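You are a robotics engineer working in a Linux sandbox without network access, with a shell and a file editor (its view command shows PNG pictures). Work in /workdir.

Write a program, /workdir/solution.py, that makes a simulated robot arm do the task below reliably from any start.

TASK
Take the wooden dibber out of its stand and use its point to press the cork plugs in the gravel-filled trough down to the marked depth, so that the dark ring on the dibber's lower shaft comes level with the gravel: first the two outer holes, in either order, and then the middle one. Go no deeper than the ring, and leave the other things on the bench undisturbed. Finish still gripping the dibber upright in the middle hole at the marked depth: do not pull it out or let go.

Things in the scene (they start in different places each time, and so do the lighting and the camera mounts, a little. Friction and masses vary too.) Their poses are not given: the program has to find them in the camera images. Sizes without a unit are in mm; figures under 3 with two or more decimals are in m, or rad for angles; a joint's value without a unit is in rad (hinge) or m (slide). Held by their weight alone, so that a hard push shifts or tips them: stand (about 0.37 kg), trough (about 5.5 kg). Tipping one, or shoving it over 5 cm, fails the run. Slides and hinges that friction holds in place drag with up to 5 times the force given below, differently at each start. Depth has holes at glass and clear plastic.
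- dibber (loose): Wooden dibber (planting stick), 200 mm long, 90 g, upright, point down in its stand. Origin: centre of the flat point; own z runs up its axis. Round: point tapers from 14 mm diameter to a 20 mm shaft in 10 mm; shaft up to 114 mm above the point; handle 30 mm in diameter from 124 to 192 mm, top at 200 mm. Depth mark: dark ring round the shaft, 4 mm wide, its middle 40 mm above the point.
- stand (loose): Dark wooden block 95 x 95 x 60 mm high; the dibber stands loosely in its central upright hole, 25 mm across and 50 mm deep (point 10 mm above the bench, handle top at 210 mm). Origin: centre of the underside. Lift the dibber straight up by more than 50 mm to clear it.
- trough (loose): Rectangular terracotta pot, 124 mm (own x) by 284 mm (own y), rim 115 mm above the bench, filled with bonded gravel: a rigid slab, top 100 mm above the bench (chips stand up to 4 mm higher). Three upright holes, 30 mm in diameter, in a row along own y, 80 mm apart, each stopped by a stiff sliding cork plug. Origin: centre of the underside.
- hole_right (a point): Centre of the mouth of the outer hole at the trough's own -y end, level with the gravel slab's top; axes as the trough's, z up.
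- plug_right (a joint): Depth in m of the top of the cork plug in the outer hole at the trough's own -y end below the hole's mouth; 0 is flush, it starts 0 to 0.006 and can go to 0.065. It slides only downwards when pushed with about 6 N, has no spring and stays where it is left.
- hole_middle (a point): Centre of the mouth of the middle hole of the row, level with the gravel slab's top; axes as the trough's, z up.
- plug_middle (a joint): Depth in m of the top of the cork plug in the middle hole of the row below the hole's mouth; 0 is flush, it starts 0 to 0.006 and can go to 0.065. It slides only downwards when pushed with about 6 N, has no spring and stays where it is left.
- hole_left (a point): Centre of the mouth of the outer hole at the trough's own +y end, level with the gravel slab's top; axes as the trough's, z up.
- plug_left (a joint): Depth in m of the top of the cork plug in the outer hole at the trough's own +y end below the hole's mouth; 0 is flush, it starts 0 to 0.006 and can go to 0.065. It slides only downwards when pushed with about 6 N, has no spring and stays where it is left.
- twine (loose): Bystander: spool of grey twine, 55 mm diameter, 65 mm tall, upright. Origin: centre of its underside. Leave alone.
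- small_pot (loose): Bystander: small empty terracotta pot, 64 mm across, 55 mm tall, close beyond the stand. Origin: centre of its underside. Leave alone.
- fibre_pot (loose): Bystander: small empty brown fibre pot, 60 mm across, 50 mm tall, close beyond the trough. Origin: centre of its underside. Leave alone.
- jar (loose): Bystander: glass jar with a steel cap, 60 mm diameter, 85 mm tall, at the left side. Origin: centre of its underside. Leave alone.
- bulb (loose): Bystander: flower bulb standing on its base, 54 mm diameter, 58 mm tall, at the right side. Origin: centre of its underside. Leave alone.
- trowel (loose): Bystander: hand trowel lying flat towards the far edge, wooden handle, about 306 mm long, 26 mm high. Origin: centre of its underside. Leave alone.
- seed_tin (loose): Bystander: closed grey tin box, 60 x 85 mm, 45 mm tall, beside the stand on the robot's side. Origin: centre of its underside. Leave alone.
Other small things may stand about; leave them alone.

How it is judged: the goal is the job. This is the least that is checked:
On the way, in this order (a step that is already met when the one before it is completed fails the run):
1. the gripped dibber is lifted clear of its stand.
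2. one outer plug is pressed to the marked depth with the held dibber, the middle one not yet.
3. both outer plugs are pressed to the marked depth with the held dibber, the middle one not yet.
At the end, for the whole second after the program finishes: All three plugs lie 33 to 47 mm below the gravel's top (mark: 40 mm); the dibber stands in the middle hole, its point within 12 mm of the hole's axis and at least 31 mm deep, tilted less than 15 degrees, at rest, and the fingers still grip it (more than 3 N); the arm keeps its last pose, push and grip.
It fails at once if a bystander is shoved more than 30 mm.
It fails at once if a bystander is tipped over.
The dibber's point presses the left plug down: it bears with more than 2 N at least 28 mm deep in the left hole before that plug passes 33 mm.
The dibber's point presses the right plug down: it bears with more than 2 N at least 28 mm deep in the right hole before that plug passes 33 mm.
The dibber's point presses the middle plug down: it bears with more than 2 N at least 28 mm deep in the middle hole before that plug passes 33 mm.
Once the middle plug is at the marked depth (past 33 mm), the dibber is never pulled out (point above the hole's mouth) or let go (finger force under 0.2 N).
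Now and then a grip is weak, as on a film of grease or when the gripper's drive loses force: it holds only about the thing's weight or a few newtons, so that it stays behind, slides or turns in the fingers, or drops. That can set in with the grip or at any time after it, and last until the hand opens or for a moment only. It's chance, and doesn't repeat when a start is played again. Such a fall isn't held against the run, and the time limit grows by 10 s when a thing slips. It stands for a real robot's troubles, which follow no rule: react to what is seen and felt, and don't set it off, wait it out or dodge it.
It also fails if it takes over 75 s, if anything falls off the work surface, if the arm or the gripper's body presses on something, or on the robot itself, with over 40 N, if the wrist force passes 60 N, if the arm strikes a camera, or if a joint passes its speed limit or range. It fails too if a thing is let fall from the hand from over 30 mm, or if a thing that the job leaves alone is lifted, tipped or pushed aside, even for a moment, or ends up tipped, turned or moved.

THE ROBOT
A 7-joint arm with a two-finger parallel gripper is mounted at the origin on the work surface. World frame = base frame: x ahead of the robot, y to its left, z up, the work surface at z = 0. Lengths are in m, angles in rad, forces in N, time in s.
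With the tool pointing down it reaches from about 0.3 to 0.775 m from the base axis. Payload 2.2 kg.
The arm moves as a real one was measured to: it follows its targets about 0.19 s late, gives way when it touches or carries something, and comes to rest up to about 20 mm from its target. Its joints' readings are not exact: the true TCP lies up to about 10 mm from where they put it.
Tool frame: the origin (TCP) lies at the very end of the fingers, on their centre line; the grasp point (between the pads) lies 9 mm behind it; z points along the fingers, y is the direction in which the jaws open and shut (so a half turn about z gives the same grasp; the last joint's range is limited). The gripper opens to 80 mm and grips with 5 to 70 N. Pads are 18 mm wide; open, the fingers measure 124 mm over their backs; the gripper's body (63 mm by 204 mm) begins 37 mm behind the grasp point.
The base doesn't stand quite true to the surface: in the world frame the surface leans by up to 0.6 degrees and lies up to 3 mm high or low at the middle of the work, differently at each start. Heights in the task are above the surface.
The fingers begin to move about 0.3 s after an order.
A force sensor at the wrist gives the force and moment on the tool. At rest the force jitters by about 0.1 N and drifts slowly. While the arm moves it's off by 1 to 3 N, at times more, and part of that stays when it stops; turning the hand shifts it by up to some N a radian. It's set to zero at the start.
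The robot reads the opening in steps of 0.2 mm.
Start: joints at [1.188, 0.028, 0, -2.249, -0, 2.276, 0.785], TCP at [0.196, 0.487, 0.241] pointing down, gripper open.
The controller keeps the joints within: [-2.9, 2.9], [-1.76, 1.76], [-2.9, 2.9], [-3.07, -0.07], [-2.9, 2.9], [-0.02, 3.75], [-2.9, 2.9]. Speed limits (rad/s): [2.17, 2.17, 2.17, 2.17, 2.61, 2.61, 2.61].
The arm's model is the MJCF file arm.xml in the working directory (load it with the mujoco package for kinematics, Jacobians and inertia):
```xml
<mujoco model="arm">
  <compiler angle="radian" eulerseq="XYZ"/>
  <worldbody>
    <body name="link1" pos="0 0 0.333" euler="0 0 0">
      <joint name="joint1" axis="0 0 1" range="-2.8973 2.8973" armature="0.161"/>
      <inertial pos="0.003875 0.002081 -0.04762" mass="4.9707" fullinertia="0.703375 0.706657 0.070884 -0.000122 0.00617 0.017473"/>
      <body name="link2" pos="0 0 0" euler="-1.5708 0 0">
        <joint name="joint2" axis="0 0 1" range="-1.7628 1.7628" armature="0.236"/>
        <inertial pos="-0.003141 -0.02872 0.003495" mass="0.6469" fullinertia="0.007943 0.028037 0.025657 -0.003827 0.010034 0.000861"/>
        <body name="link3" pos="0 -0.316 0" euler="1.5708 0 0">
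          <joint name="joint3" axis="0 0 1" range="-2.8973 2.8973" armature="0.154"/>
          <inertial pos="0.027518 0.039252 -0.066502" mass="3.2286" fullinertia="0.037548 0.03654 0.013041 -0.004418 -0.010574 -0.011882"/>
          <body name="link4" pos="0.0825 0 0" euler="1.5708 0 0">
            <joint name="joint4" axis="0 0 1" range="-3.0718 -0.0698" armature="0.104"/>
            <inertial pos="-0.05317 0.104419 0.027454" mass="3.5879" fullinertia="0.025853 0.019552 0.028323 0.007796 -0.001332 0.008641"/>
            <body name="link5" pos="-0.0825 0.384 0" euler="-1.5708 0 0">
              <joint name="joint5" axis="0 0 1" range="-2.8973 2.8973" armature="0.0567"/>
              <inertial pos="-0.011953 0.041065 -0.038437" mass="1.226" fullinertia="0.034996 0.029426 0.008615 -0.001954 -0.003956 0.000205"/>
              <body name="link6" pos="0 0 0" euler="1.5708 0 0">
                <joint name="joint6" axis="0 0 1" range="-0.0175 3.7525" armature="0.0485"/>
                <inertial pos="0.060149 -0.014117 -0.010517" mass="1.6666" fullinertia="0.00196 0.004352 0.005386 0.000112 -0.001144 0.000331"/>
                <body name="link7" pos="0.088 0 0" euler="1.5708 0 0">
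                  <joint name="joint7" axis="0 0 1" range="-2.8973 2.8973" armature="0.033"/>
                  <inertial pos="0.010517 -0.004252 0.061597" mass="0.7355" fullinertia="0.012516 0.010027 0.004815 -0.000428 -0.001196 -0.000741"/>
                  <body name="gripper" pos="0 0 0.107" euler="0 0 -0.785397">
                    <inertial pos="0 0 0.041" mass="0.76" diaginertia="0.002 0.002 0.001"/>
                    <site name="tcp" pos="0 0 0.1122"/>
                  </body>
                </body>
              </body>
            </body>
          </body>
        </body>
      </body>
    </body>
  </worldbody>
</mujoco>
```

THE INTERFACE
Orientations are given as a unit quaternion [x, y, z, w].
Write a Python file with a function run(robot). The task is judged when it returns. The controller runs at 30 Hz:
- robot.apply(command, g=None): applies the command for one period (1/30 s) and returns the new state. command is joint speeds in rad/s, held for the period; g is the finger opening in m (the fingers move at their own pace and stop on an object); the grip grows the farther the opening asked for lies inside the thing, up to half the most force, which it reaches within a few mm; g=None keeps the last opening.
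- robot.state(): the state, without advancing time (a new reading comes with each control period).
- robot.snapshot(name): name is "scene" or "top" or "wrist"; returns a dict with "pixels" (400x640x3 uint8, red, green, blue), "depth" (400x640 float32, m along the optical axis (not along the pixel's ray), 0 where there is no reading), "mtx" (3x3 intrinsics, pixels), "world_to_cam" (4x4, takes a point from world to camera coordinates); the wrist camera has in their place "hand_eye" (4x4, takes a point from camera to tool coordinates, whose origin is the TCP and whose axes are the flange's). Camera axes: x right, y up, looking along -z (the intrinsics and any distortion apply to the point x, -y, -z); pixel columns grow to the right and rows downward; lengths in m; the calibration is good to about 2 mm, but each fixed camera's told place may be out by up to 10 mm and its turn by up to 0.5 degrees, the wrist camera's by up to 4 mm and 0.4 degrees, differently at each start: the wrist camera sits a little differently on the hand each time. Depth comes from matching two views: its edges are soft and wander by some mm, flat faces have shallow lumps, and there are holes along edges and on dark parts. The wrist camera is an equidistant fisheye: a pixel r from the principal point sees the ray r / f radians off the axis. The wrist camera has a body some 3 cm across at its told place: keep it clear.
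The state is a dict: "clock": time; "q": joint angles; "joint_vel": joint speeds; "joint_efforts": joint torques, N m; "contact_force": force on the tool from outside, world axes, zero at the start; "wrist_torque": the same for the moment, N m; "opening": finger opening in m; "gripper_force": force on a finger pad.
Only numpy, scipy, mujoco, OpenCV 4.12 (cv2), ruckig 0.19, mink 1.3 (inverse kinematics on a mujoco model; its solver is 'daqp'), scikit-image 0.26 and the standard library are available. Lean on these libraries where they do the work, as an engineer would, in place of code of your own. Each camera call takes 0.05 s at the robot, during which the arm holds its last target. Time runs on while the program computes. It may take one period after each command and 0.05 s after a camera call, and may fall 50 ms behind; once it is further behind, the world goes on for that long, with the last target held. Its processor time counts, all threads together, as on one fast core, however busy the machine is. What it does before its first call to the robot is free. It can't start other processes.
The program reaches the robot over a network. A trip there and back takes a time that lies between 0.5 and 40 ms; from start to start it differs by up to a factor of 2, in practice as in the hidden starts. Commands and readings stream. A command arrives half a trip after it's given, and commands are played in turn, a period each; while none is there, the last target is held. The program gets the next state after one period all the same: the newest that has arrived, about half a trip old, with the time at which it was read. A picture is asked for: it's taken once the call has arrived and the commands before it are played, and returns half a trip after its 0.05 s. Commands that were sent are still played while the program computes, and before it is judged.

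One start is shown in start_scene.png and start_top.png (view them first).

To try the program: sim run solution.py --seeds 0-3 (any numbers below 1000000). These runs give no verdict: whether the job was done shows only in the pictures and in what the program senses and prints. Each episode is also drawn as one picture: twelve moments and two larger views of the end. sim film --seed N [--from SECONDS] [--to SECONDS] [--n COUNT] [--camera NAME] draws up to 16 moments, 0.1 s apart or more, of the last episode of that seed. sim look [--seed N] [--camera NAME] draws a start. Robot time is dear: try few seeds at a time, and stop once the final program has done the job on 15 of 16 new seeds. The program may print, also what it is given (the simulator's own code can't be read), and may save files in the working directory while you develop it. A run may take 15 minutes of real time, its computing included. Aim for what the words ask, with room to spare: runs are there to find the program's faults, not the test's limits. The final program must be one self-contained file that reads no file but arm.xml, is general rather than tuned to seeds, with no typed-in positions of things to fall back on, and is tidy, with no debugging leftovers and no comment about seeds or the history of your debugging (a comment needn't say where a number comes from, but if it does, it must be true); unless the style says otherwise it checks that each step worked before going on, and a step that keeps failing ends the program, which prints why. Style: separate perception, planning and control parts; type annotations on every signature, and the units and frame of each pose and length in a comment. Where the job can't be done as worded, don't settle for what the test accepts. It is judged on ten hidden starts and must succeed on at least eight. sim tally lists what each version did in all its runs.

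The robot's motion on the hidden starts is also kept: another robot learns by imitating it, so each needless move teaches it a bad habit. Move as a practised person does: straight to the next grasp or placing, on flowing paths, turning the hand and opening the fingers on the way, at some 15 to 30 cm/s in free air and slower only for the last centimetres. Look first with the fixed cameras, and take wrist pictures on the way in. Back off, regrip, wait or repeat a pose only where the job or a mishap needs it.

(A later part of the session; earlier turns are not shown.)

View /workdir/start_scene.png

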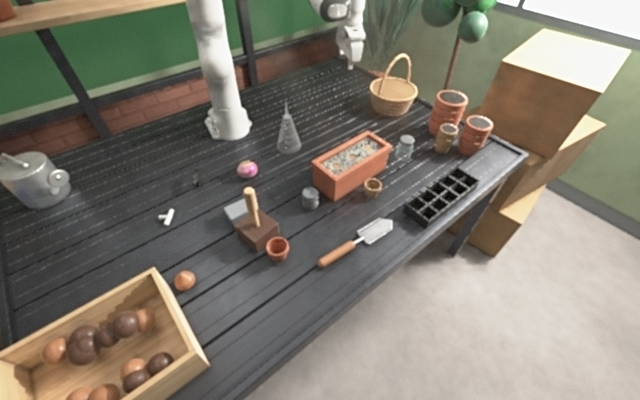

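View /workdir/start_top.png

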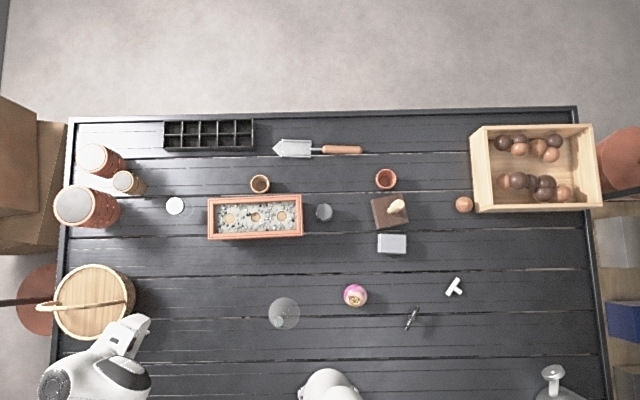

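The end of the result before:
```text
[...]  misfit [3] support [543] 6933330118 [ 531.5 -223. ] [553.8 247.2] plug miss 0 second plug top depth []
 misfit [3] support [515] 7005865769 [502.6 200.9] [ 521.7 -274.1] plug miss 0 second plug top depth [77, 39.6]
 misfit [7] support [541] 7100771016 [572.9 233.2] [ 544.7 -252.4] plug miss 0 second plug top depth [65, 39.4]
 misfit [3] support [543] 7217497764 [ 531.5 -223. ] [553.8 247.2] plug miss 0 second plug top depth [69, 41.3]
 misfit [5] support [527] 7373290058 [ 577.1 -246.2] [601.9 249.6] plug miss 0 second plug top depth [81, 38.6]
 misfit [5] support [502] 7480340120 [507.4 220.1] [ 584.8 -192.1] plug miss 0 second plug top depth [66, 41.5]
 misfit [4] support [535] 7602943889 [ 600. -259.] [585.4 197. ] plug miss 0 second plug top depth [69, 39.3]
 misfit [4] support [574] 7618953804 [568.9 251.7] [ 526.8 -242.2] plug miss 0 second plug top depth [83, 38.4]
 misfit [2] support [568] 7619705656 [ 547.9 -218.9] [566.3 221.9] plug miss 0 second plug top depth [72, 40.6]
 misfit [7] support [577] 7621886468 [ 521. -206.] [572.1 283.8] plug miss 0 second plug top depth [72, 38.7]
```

```bash
cd /workdir; python - <<'E'
import re,ast
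s=open('solution.py').read()
for n in set(re.findall(r'^([A-Z_]+) =',s,re.M))|set(re.findall(r'def (\w+)',s)):
    if len(re.findall(r'\b'+n+r'\b',s))<2:print('unused',n)
for f in ast.walk(ast.parse(s)):
    if isinstance(f,ast.FunctionDef) and (f.returns is None or any(a.annotation is None and a.arg!='self' for a in f.args.args)):print('unannotated',f.name)
print([i+1 for i,l in enumerate(s.splitlines()) if len(l)>120],len(s.splitlines()))
E
sim run solution.py --seeds 100-107 | grep -v drawn
```

```text
[251] 940
seed 100: ran (17.94 s)
  peaks (forces smoothed over 0.04 s; joint_speed as a share of its limit): {'wrist_N': 11.9, 'joint_speed': 0.25}
  printed:
    9.1 s: left plug pressed 38.7 mm deep
    12.9 s: right plug pressed 39.5 mm deep
    16.3 s: middle plug pressed 39.8 mm deep
    Done.
seed 101: ran (19.19 s)
  peaks (forces smoothed over 0.04 s; joint_speed as a share of its limit): {'wrist_N': 12.31, 'joint_speed': 0.34}
  printed:
    10.6 s: right plug pressed 39.4 mm deep
    14.0 s: left plug pressed 38.6 mm deep
    17.6 s: middle plug pressed 40.1 mm deep
    Done.
seed 102: ran (18.18 s)
  peaks (forces smoothed over 0.04 s; joint_speed as a share of its limit): {'wrist_N': 12.19, 'joint_speed': 0.25}
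  printed:
    9.1 s: left plug pressed 40.0 mm deep
    12.7 s: right plug pressed 38.0 mm deep
    16.6 s: middle plug pressed 39.7 mm deep
    Done.
seed 103: ran (19.83 s)
  peaks (forces smoothed over 0.04 s; joint_speed as a share of its limit): {'wrist_N': 12.19, 'joint_speed': 0.31}
  printed:
    10.6 s: right plug pressed 39.4 mm deep
    14.7 s: left plug pressed 39.6 mm deep
    18.2 s: middle plug pressed 39.5 mm deep
    Done.
seed 104: ran (17.93 s)
  peaks (forces smoothed over 0.04 s; joint_speed as a share of its limit): {'wrist_N': 8.99, 'joint_speed': 0.25}
  printed:
    8.6 s: left plug pressed 38.3 mm deep
    12.6 s: right plug pressed 40.1 mm deep
    16.3 s: middle plug pressed 39.4 mm deep
    Done.
seed 105: ran (23.02 s)
  peaks (forces smoothed over 0.04 s; joint_speed as a share of its limit): {'wrist_N': 11.72, 'joint_speed': 0.25}
  printed:
    3.8 s: the grip has lost its force
    5.9 s: the dibber has moved in the fingers
    13.6 s: left plug pressed 39.2 mm deep
    17.4 s: right plug pressed 39.8 mm deep
    21.4 s: middle plug pressed 38.8 mm deep
    Done.
seed 106: ran (19.67 s)
  peaks (forces smoothed over 0.04 s; joint_speed as a share of its limit): {'wrist_N': 11.77, 'joint_speed': 0.36}
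  printed:
    10.5 s: right plug pressed 39.5 mm deep
    14.4 s: left plug pressed 39.3 mm deep
    16.8 s: the dibber has moved in the fingers
    18.0 s: middle plug pressed 37.3 mm deep
    Done.
seed 107: ran (18.09 s)
  peaks (forces smoothed over 0.04 s; joint_speed as a share of its limit): {'wrist_N': 12.0, 'joint_speed': 0.25}
  printed:
    8.9 s: left plug pressed 40.1 mm deep
    12.6 s: right plug pressed 39.4 mm deep
    16.5 s: middle plug pressed 39.0 mm deep
    Done.
8 run
```

```bash
cd /workdir; sim run solution.py --seeds 108-115 | grep -v drawn; sim tally | tail -8; grep -c '' solution.py; grep -o '^ *def [a-z_]*' solution.py | sort | uniq -d
python - <<'E'
import cv2,glob,numpy as np
ims=[]
for s in range(100,116):
    im=cv2.imread(glob.glob(f'pics/film_*_{s}.png')[0])[675:];im=cv2.resize(im,None,fx=.53,fy=.53,interpolation=cv2.INTER_AREA);cv2.putText(im,str(s),(120,22),0,.7,(0,255,0),2);ims.append(im)
ims+=[ims[0]*0]*2
cv2.imwrite('dev/a.png',np.vstack([np.hstack(ims[i:i+3]) for i in range(0,18,3)]))
E
```

View /workdir/dev/a.png

```text
seed 108: ran (17.36 s)
  peaks (forces smoothed over 0.04 s; joint_speed as a share of its limit): {'wrist_N': 12.1, 'joint_speed': 0.25}
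  printed:
    8.8 s: left plug pressed 39.2 mm deep
    12.3 s: right plug pressed 37.8 mm deep
    15.7 s: middle plug pressed 40.6 mm deep
    Done.
seed 109: ran (18.78 s)
  peaks (forces smoothed over 0.04 s; joint_speed as a share of its limit): {'wrist_N': 12.2, 'joint_speed': 0.3}
  printed:
    9.9 s: right plug pressed 38.9 mm deep
    13.9 s: left plug pressed 39.7 mm deep
    17.1 s: middle plug pressed 40.1 mm deep
    Done.
seed 110: ran (19.4 s)
  peaks (forces smoothed over 0.04 s; joint_speed as a share of its limit): {'wrist_N': 12.15, 'joint_speed': 0.32}
  printed:
    10.1 s: right plug pressed 38.0 mm deep
    14.3 s: left plug pressed 39.0 mm deep
    17.8 s: middle plug pressed 39.7 mm deep
    Done.
seed 111: ran (17.56 s)
  peaks (forces smoothed over 0.04 s; joint_speed as a share of its limit): {'wrist_N': 12.3, 'joint_speed': 0.25}
  printed:
    8.6 s: left plug pressed 37.6 mm deep
    12.5 s: right plug pressed 39.2 mm deep
    15.9 s: middle plug pressed 39.8 mm deep
    Done.
seed 112: ran (18.1 s)
  peaks (forces smoothed over 0.04 s; joint_speed as a share of its limit): {'wrist_N': 11.82, 'joint_speed': 0.25}
  printed:
    8.9 s: left plug pressed 39.3 mm deep
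    12.7 s: right plug pressed 39.5 mm deep
    16.5 s: middle plug pressed 39.0 mm deep
    Done.
seed 113: ran (18.36 s)
  peaks (forces smoothed over 0.04 s; joint_speed as a share of its limit): {'wrist_N': 11.79, 'joint_speed': 0.26}
  printed:
    9.2 s: left plug pressed 39.1 mm deep
    12.9 s: right plug pressed 39.6 mm deep
    16.7 s: middle plug pressed 38.9 mm deep
    Done.
seed 114: ran (19.79 s, 0.05 s of it while the program computed)
  peaks (forces smoothed over 0.04 s; joint_speed as a share of its limit): {'wrist_N': 12.11, 'joint_speed': 0.33}
  printed:
    10.7 s: right plug pressed 38.9 mm deep
    14.7 s: left plug pressed 39.4 mm deep
    18.2 s: middle plug pressed 39.7 mm deep
    Done.
seed 115: ran (20.17 s)
  peaks (forces smoothed over 0.04 s; joint_speed as a share of its limit): {'wrist_N': 11.81, 'joint_speed': 0.31}
  printed:
    5.3 s: the grip has lost its force
    10.8 s: right plug pressed 39.4 mm deep
    14.9 s: left plug pressed 39.6 mm deep
    18.5 s: middle plug pressed 39.6 mm deep
    Done.
8 run
version 11, dev/t_24.py: 1 runs, on seeds 24; peak wrist force 12 N, highest fall 286 mm, largest shift of a thing to be left alone 0 mm
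version 12, dev/t_25.py: 1 runs, on seeds 25; peak wrist force 12 N, highest fall 37 mm, largest shift of a thing to be left alone 0 mm
version 13, dev/t_26.py: 1 runs, on seeds 26; peak wrist force 12 N, highest fall 24 mm, largest shift of a thing to be left alone 0 mm
version 14, dev/t_24.py: 1 runs, on seeds 24; peak wrist force 12 N, highest fall 7 mm, largest shift of a thing to be left alone 0 mm
version 15, dev/t_27.py: 1 runs, on seeds 27; peak wrist force 12 N, highest fall 0 mm, largest shift of a thing to be left alone 0 mm
version 16, dev/t_28.py: 1 runs, on seeds 28; peak wrist force 12 N, highest fall 2 mm, largest shift of a thing to be left alone 0 mm
version 17, dev/t.py: 4 runs, on seeds 30-33; peak wrist force 12 N, highest fall 0 mm, largest shift of a thing to be left alone 0 mm
version 18, solution.py as it stands: 16 runs, on seeds 100-115; peak wrist force 12 N, highest fall 0 mm, largest shift of a thing to be left alone 2 mm
940
    def __init__
    def brake
    def step
```

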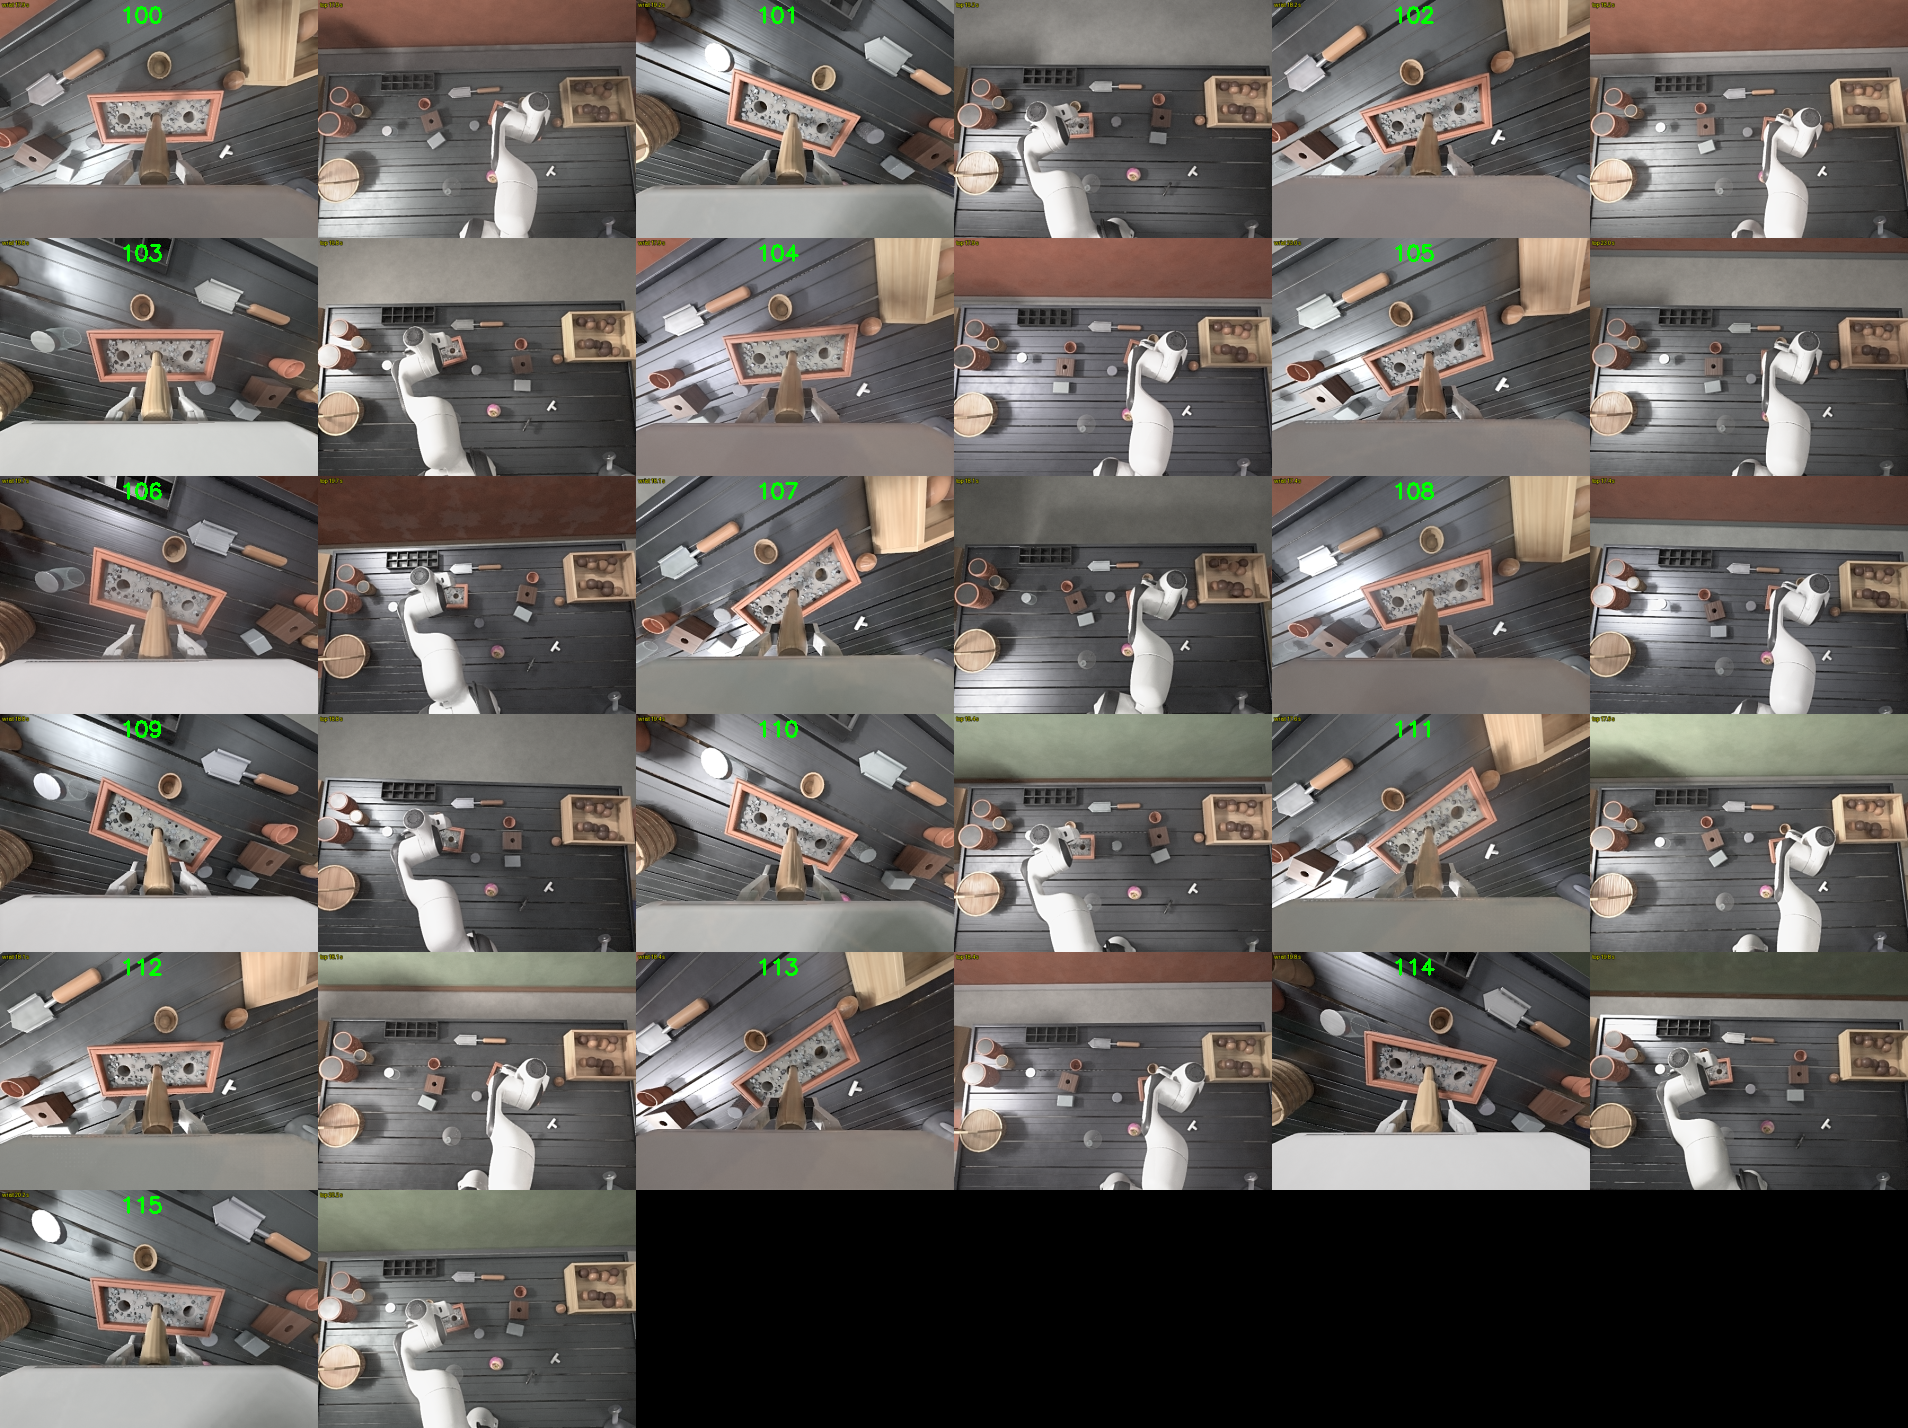

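```bash
cd /workdir; sim tally; sim film --seed 105 --from 3.2 --to 9.2 --n 16 --camera wrist; sim film --seed 115 --from 4.4 --to 7.4 --n 16 --camera wrist;  sim film --seed 106 --from 15.8 --to 19.6 --n 12 --camera wrist
```

```text
versions 1-6: 21 runs
version 7, dev/t_21.py: 1 runs, on seeds 21; peak wrist force 12 N, highest fall 0 mm, largest shift of a thing to be left alone 0 mm
version 8, dev/t_22.py: 1 runs, on seeds 22; peak wrist force 30 N, highest fall 35 mm, largest shift of a thing to be left alone 0 mm
version 9, dev/t_23.py: 1 runs, on seeds 23; peak wrist force 12 N, highest fall 0 mm, largest shift of a thing to be left alone 0 mm
version 10, dev/t_22.py: 1 runs, on seeds 22; peak wrist force 12 N, highest fall 34 mm, largest shift of a thing to be left alone 0 mm
version 11, dev/t_24.py: 1 runs, on seeds 24; peak wrist force 12 N, highest fall 286 mm, largest shift of a thing to be left alone 0 mm
version 12, dev/t_25.py: 1 runs, on seeds 25; peak wrist force 12 N, highest fall 37 mm, largest shift of a thing to be left alone 0 mm
version 13, dev/t_26.py: 1 runs, on seeds 26; peak wrist force 12 N, highest fall 24 mm, largest shift of a thing to be left alone 0 mm
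version 14, dev/t_24.py: 1 runs, on seeds 24; peak wrist force 12 N, highest fall 7 mm, largest shift of a thing to be left alone 0 mm
version 15, dev/t_27.py: 1 runs, on seeds 27; peak wrist force 12 N, highest fall 0 mm, largest shift of a thing to be left alone 0 mm
version 16, dev/t_28.py: 1 runs, on seeds 28; peak wrist force 12 N, highest fall 2 mm, largest shift of a thing to be left alone 0 mm
version 17, dev/t.py: 4 runs, on seeds 30-33; peak wrist force 12 N, highest fall 0 mm, largest shift of a thing to be left alone 0 mm
version 18, solution.py as it stands: 16 runs, on seeds 100-115; peak wrist force 12 N, highest fall 0 mm, largest shift of a thing to be left alone 2 mm
picture: /workdir/pics/part_0_105.png
picture: /workdir/pics/part_1_115.png
picture: /workdir/pics/part_2_106.png
```

View /workdir/pics/part_0_105.png

View /workdir/pics/part_1_115.png

View /workdir/pics/part_2_106.png

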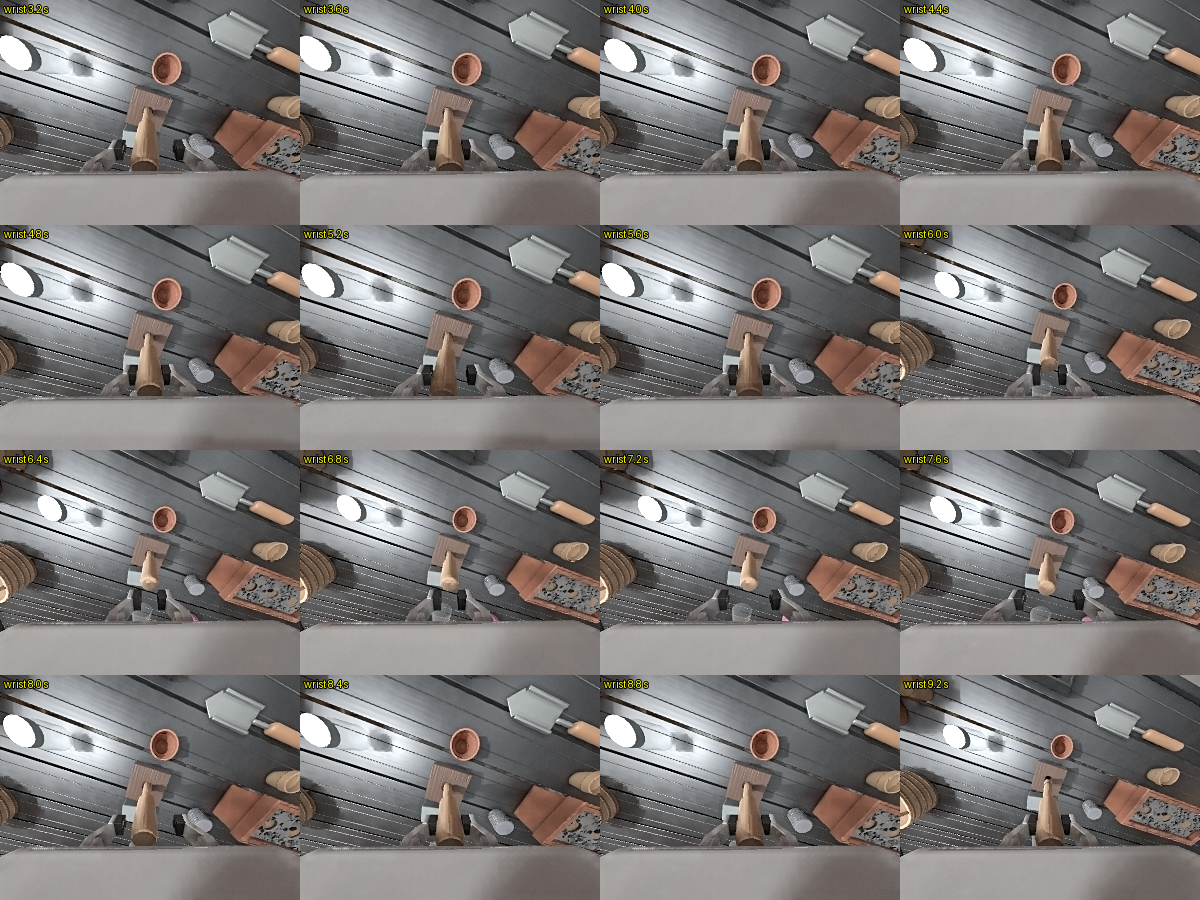

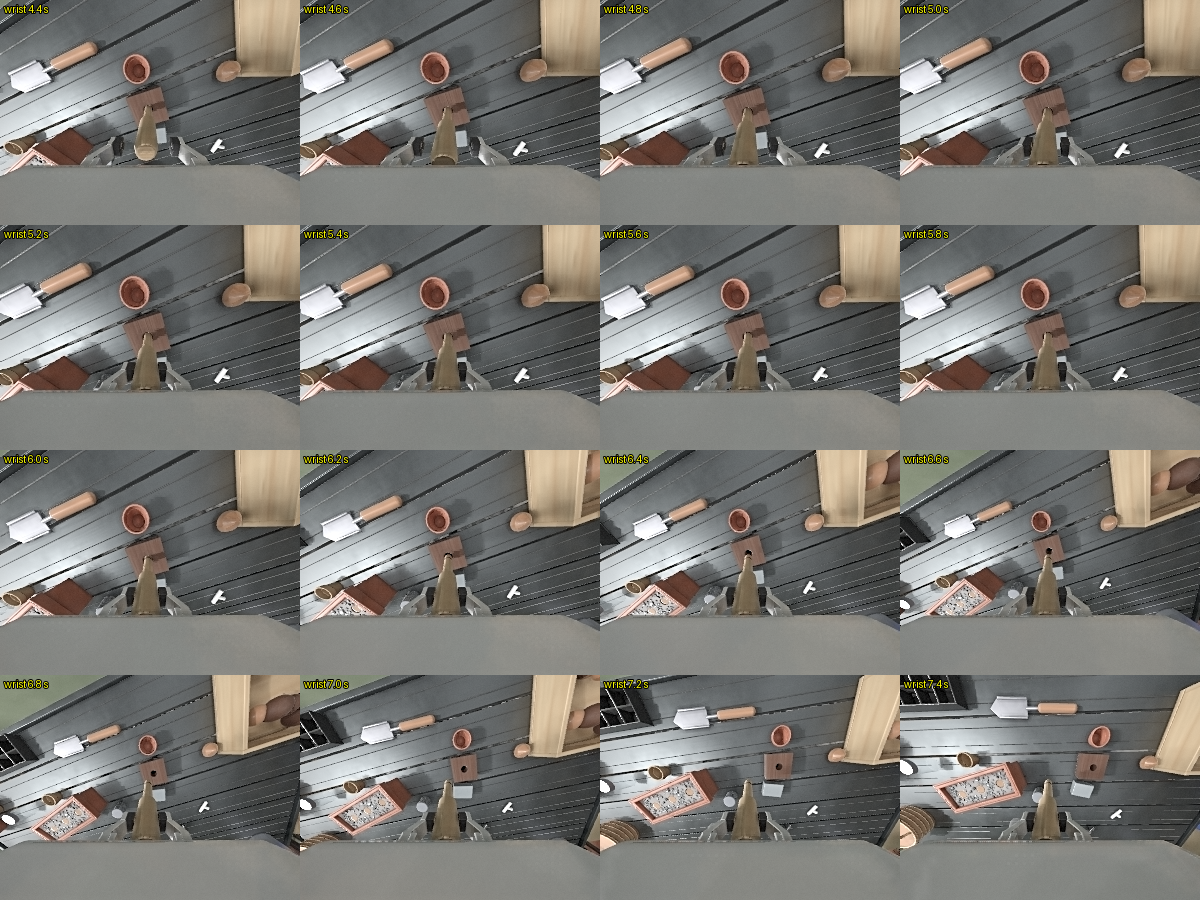

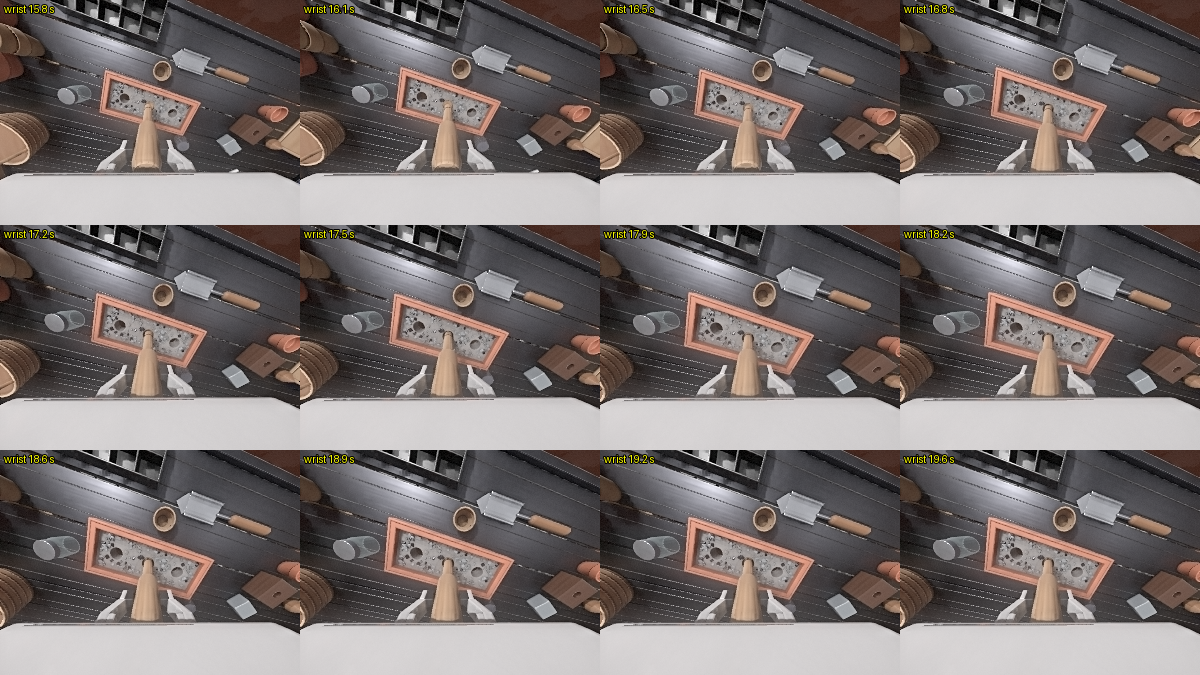

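```bash
cd /workdir; rm -rf dev __pycache__; ls; sim tally | tail -1
```

```text
arm.xml
pics
solution.py
start_scene.png
start_top.png
version 18, solution.py as it stands: 16 runs, on seeds 100-115; peak wrist force 12 N, highest fall 0 mm, largest shift of a thing to be left alone 2 mm
```

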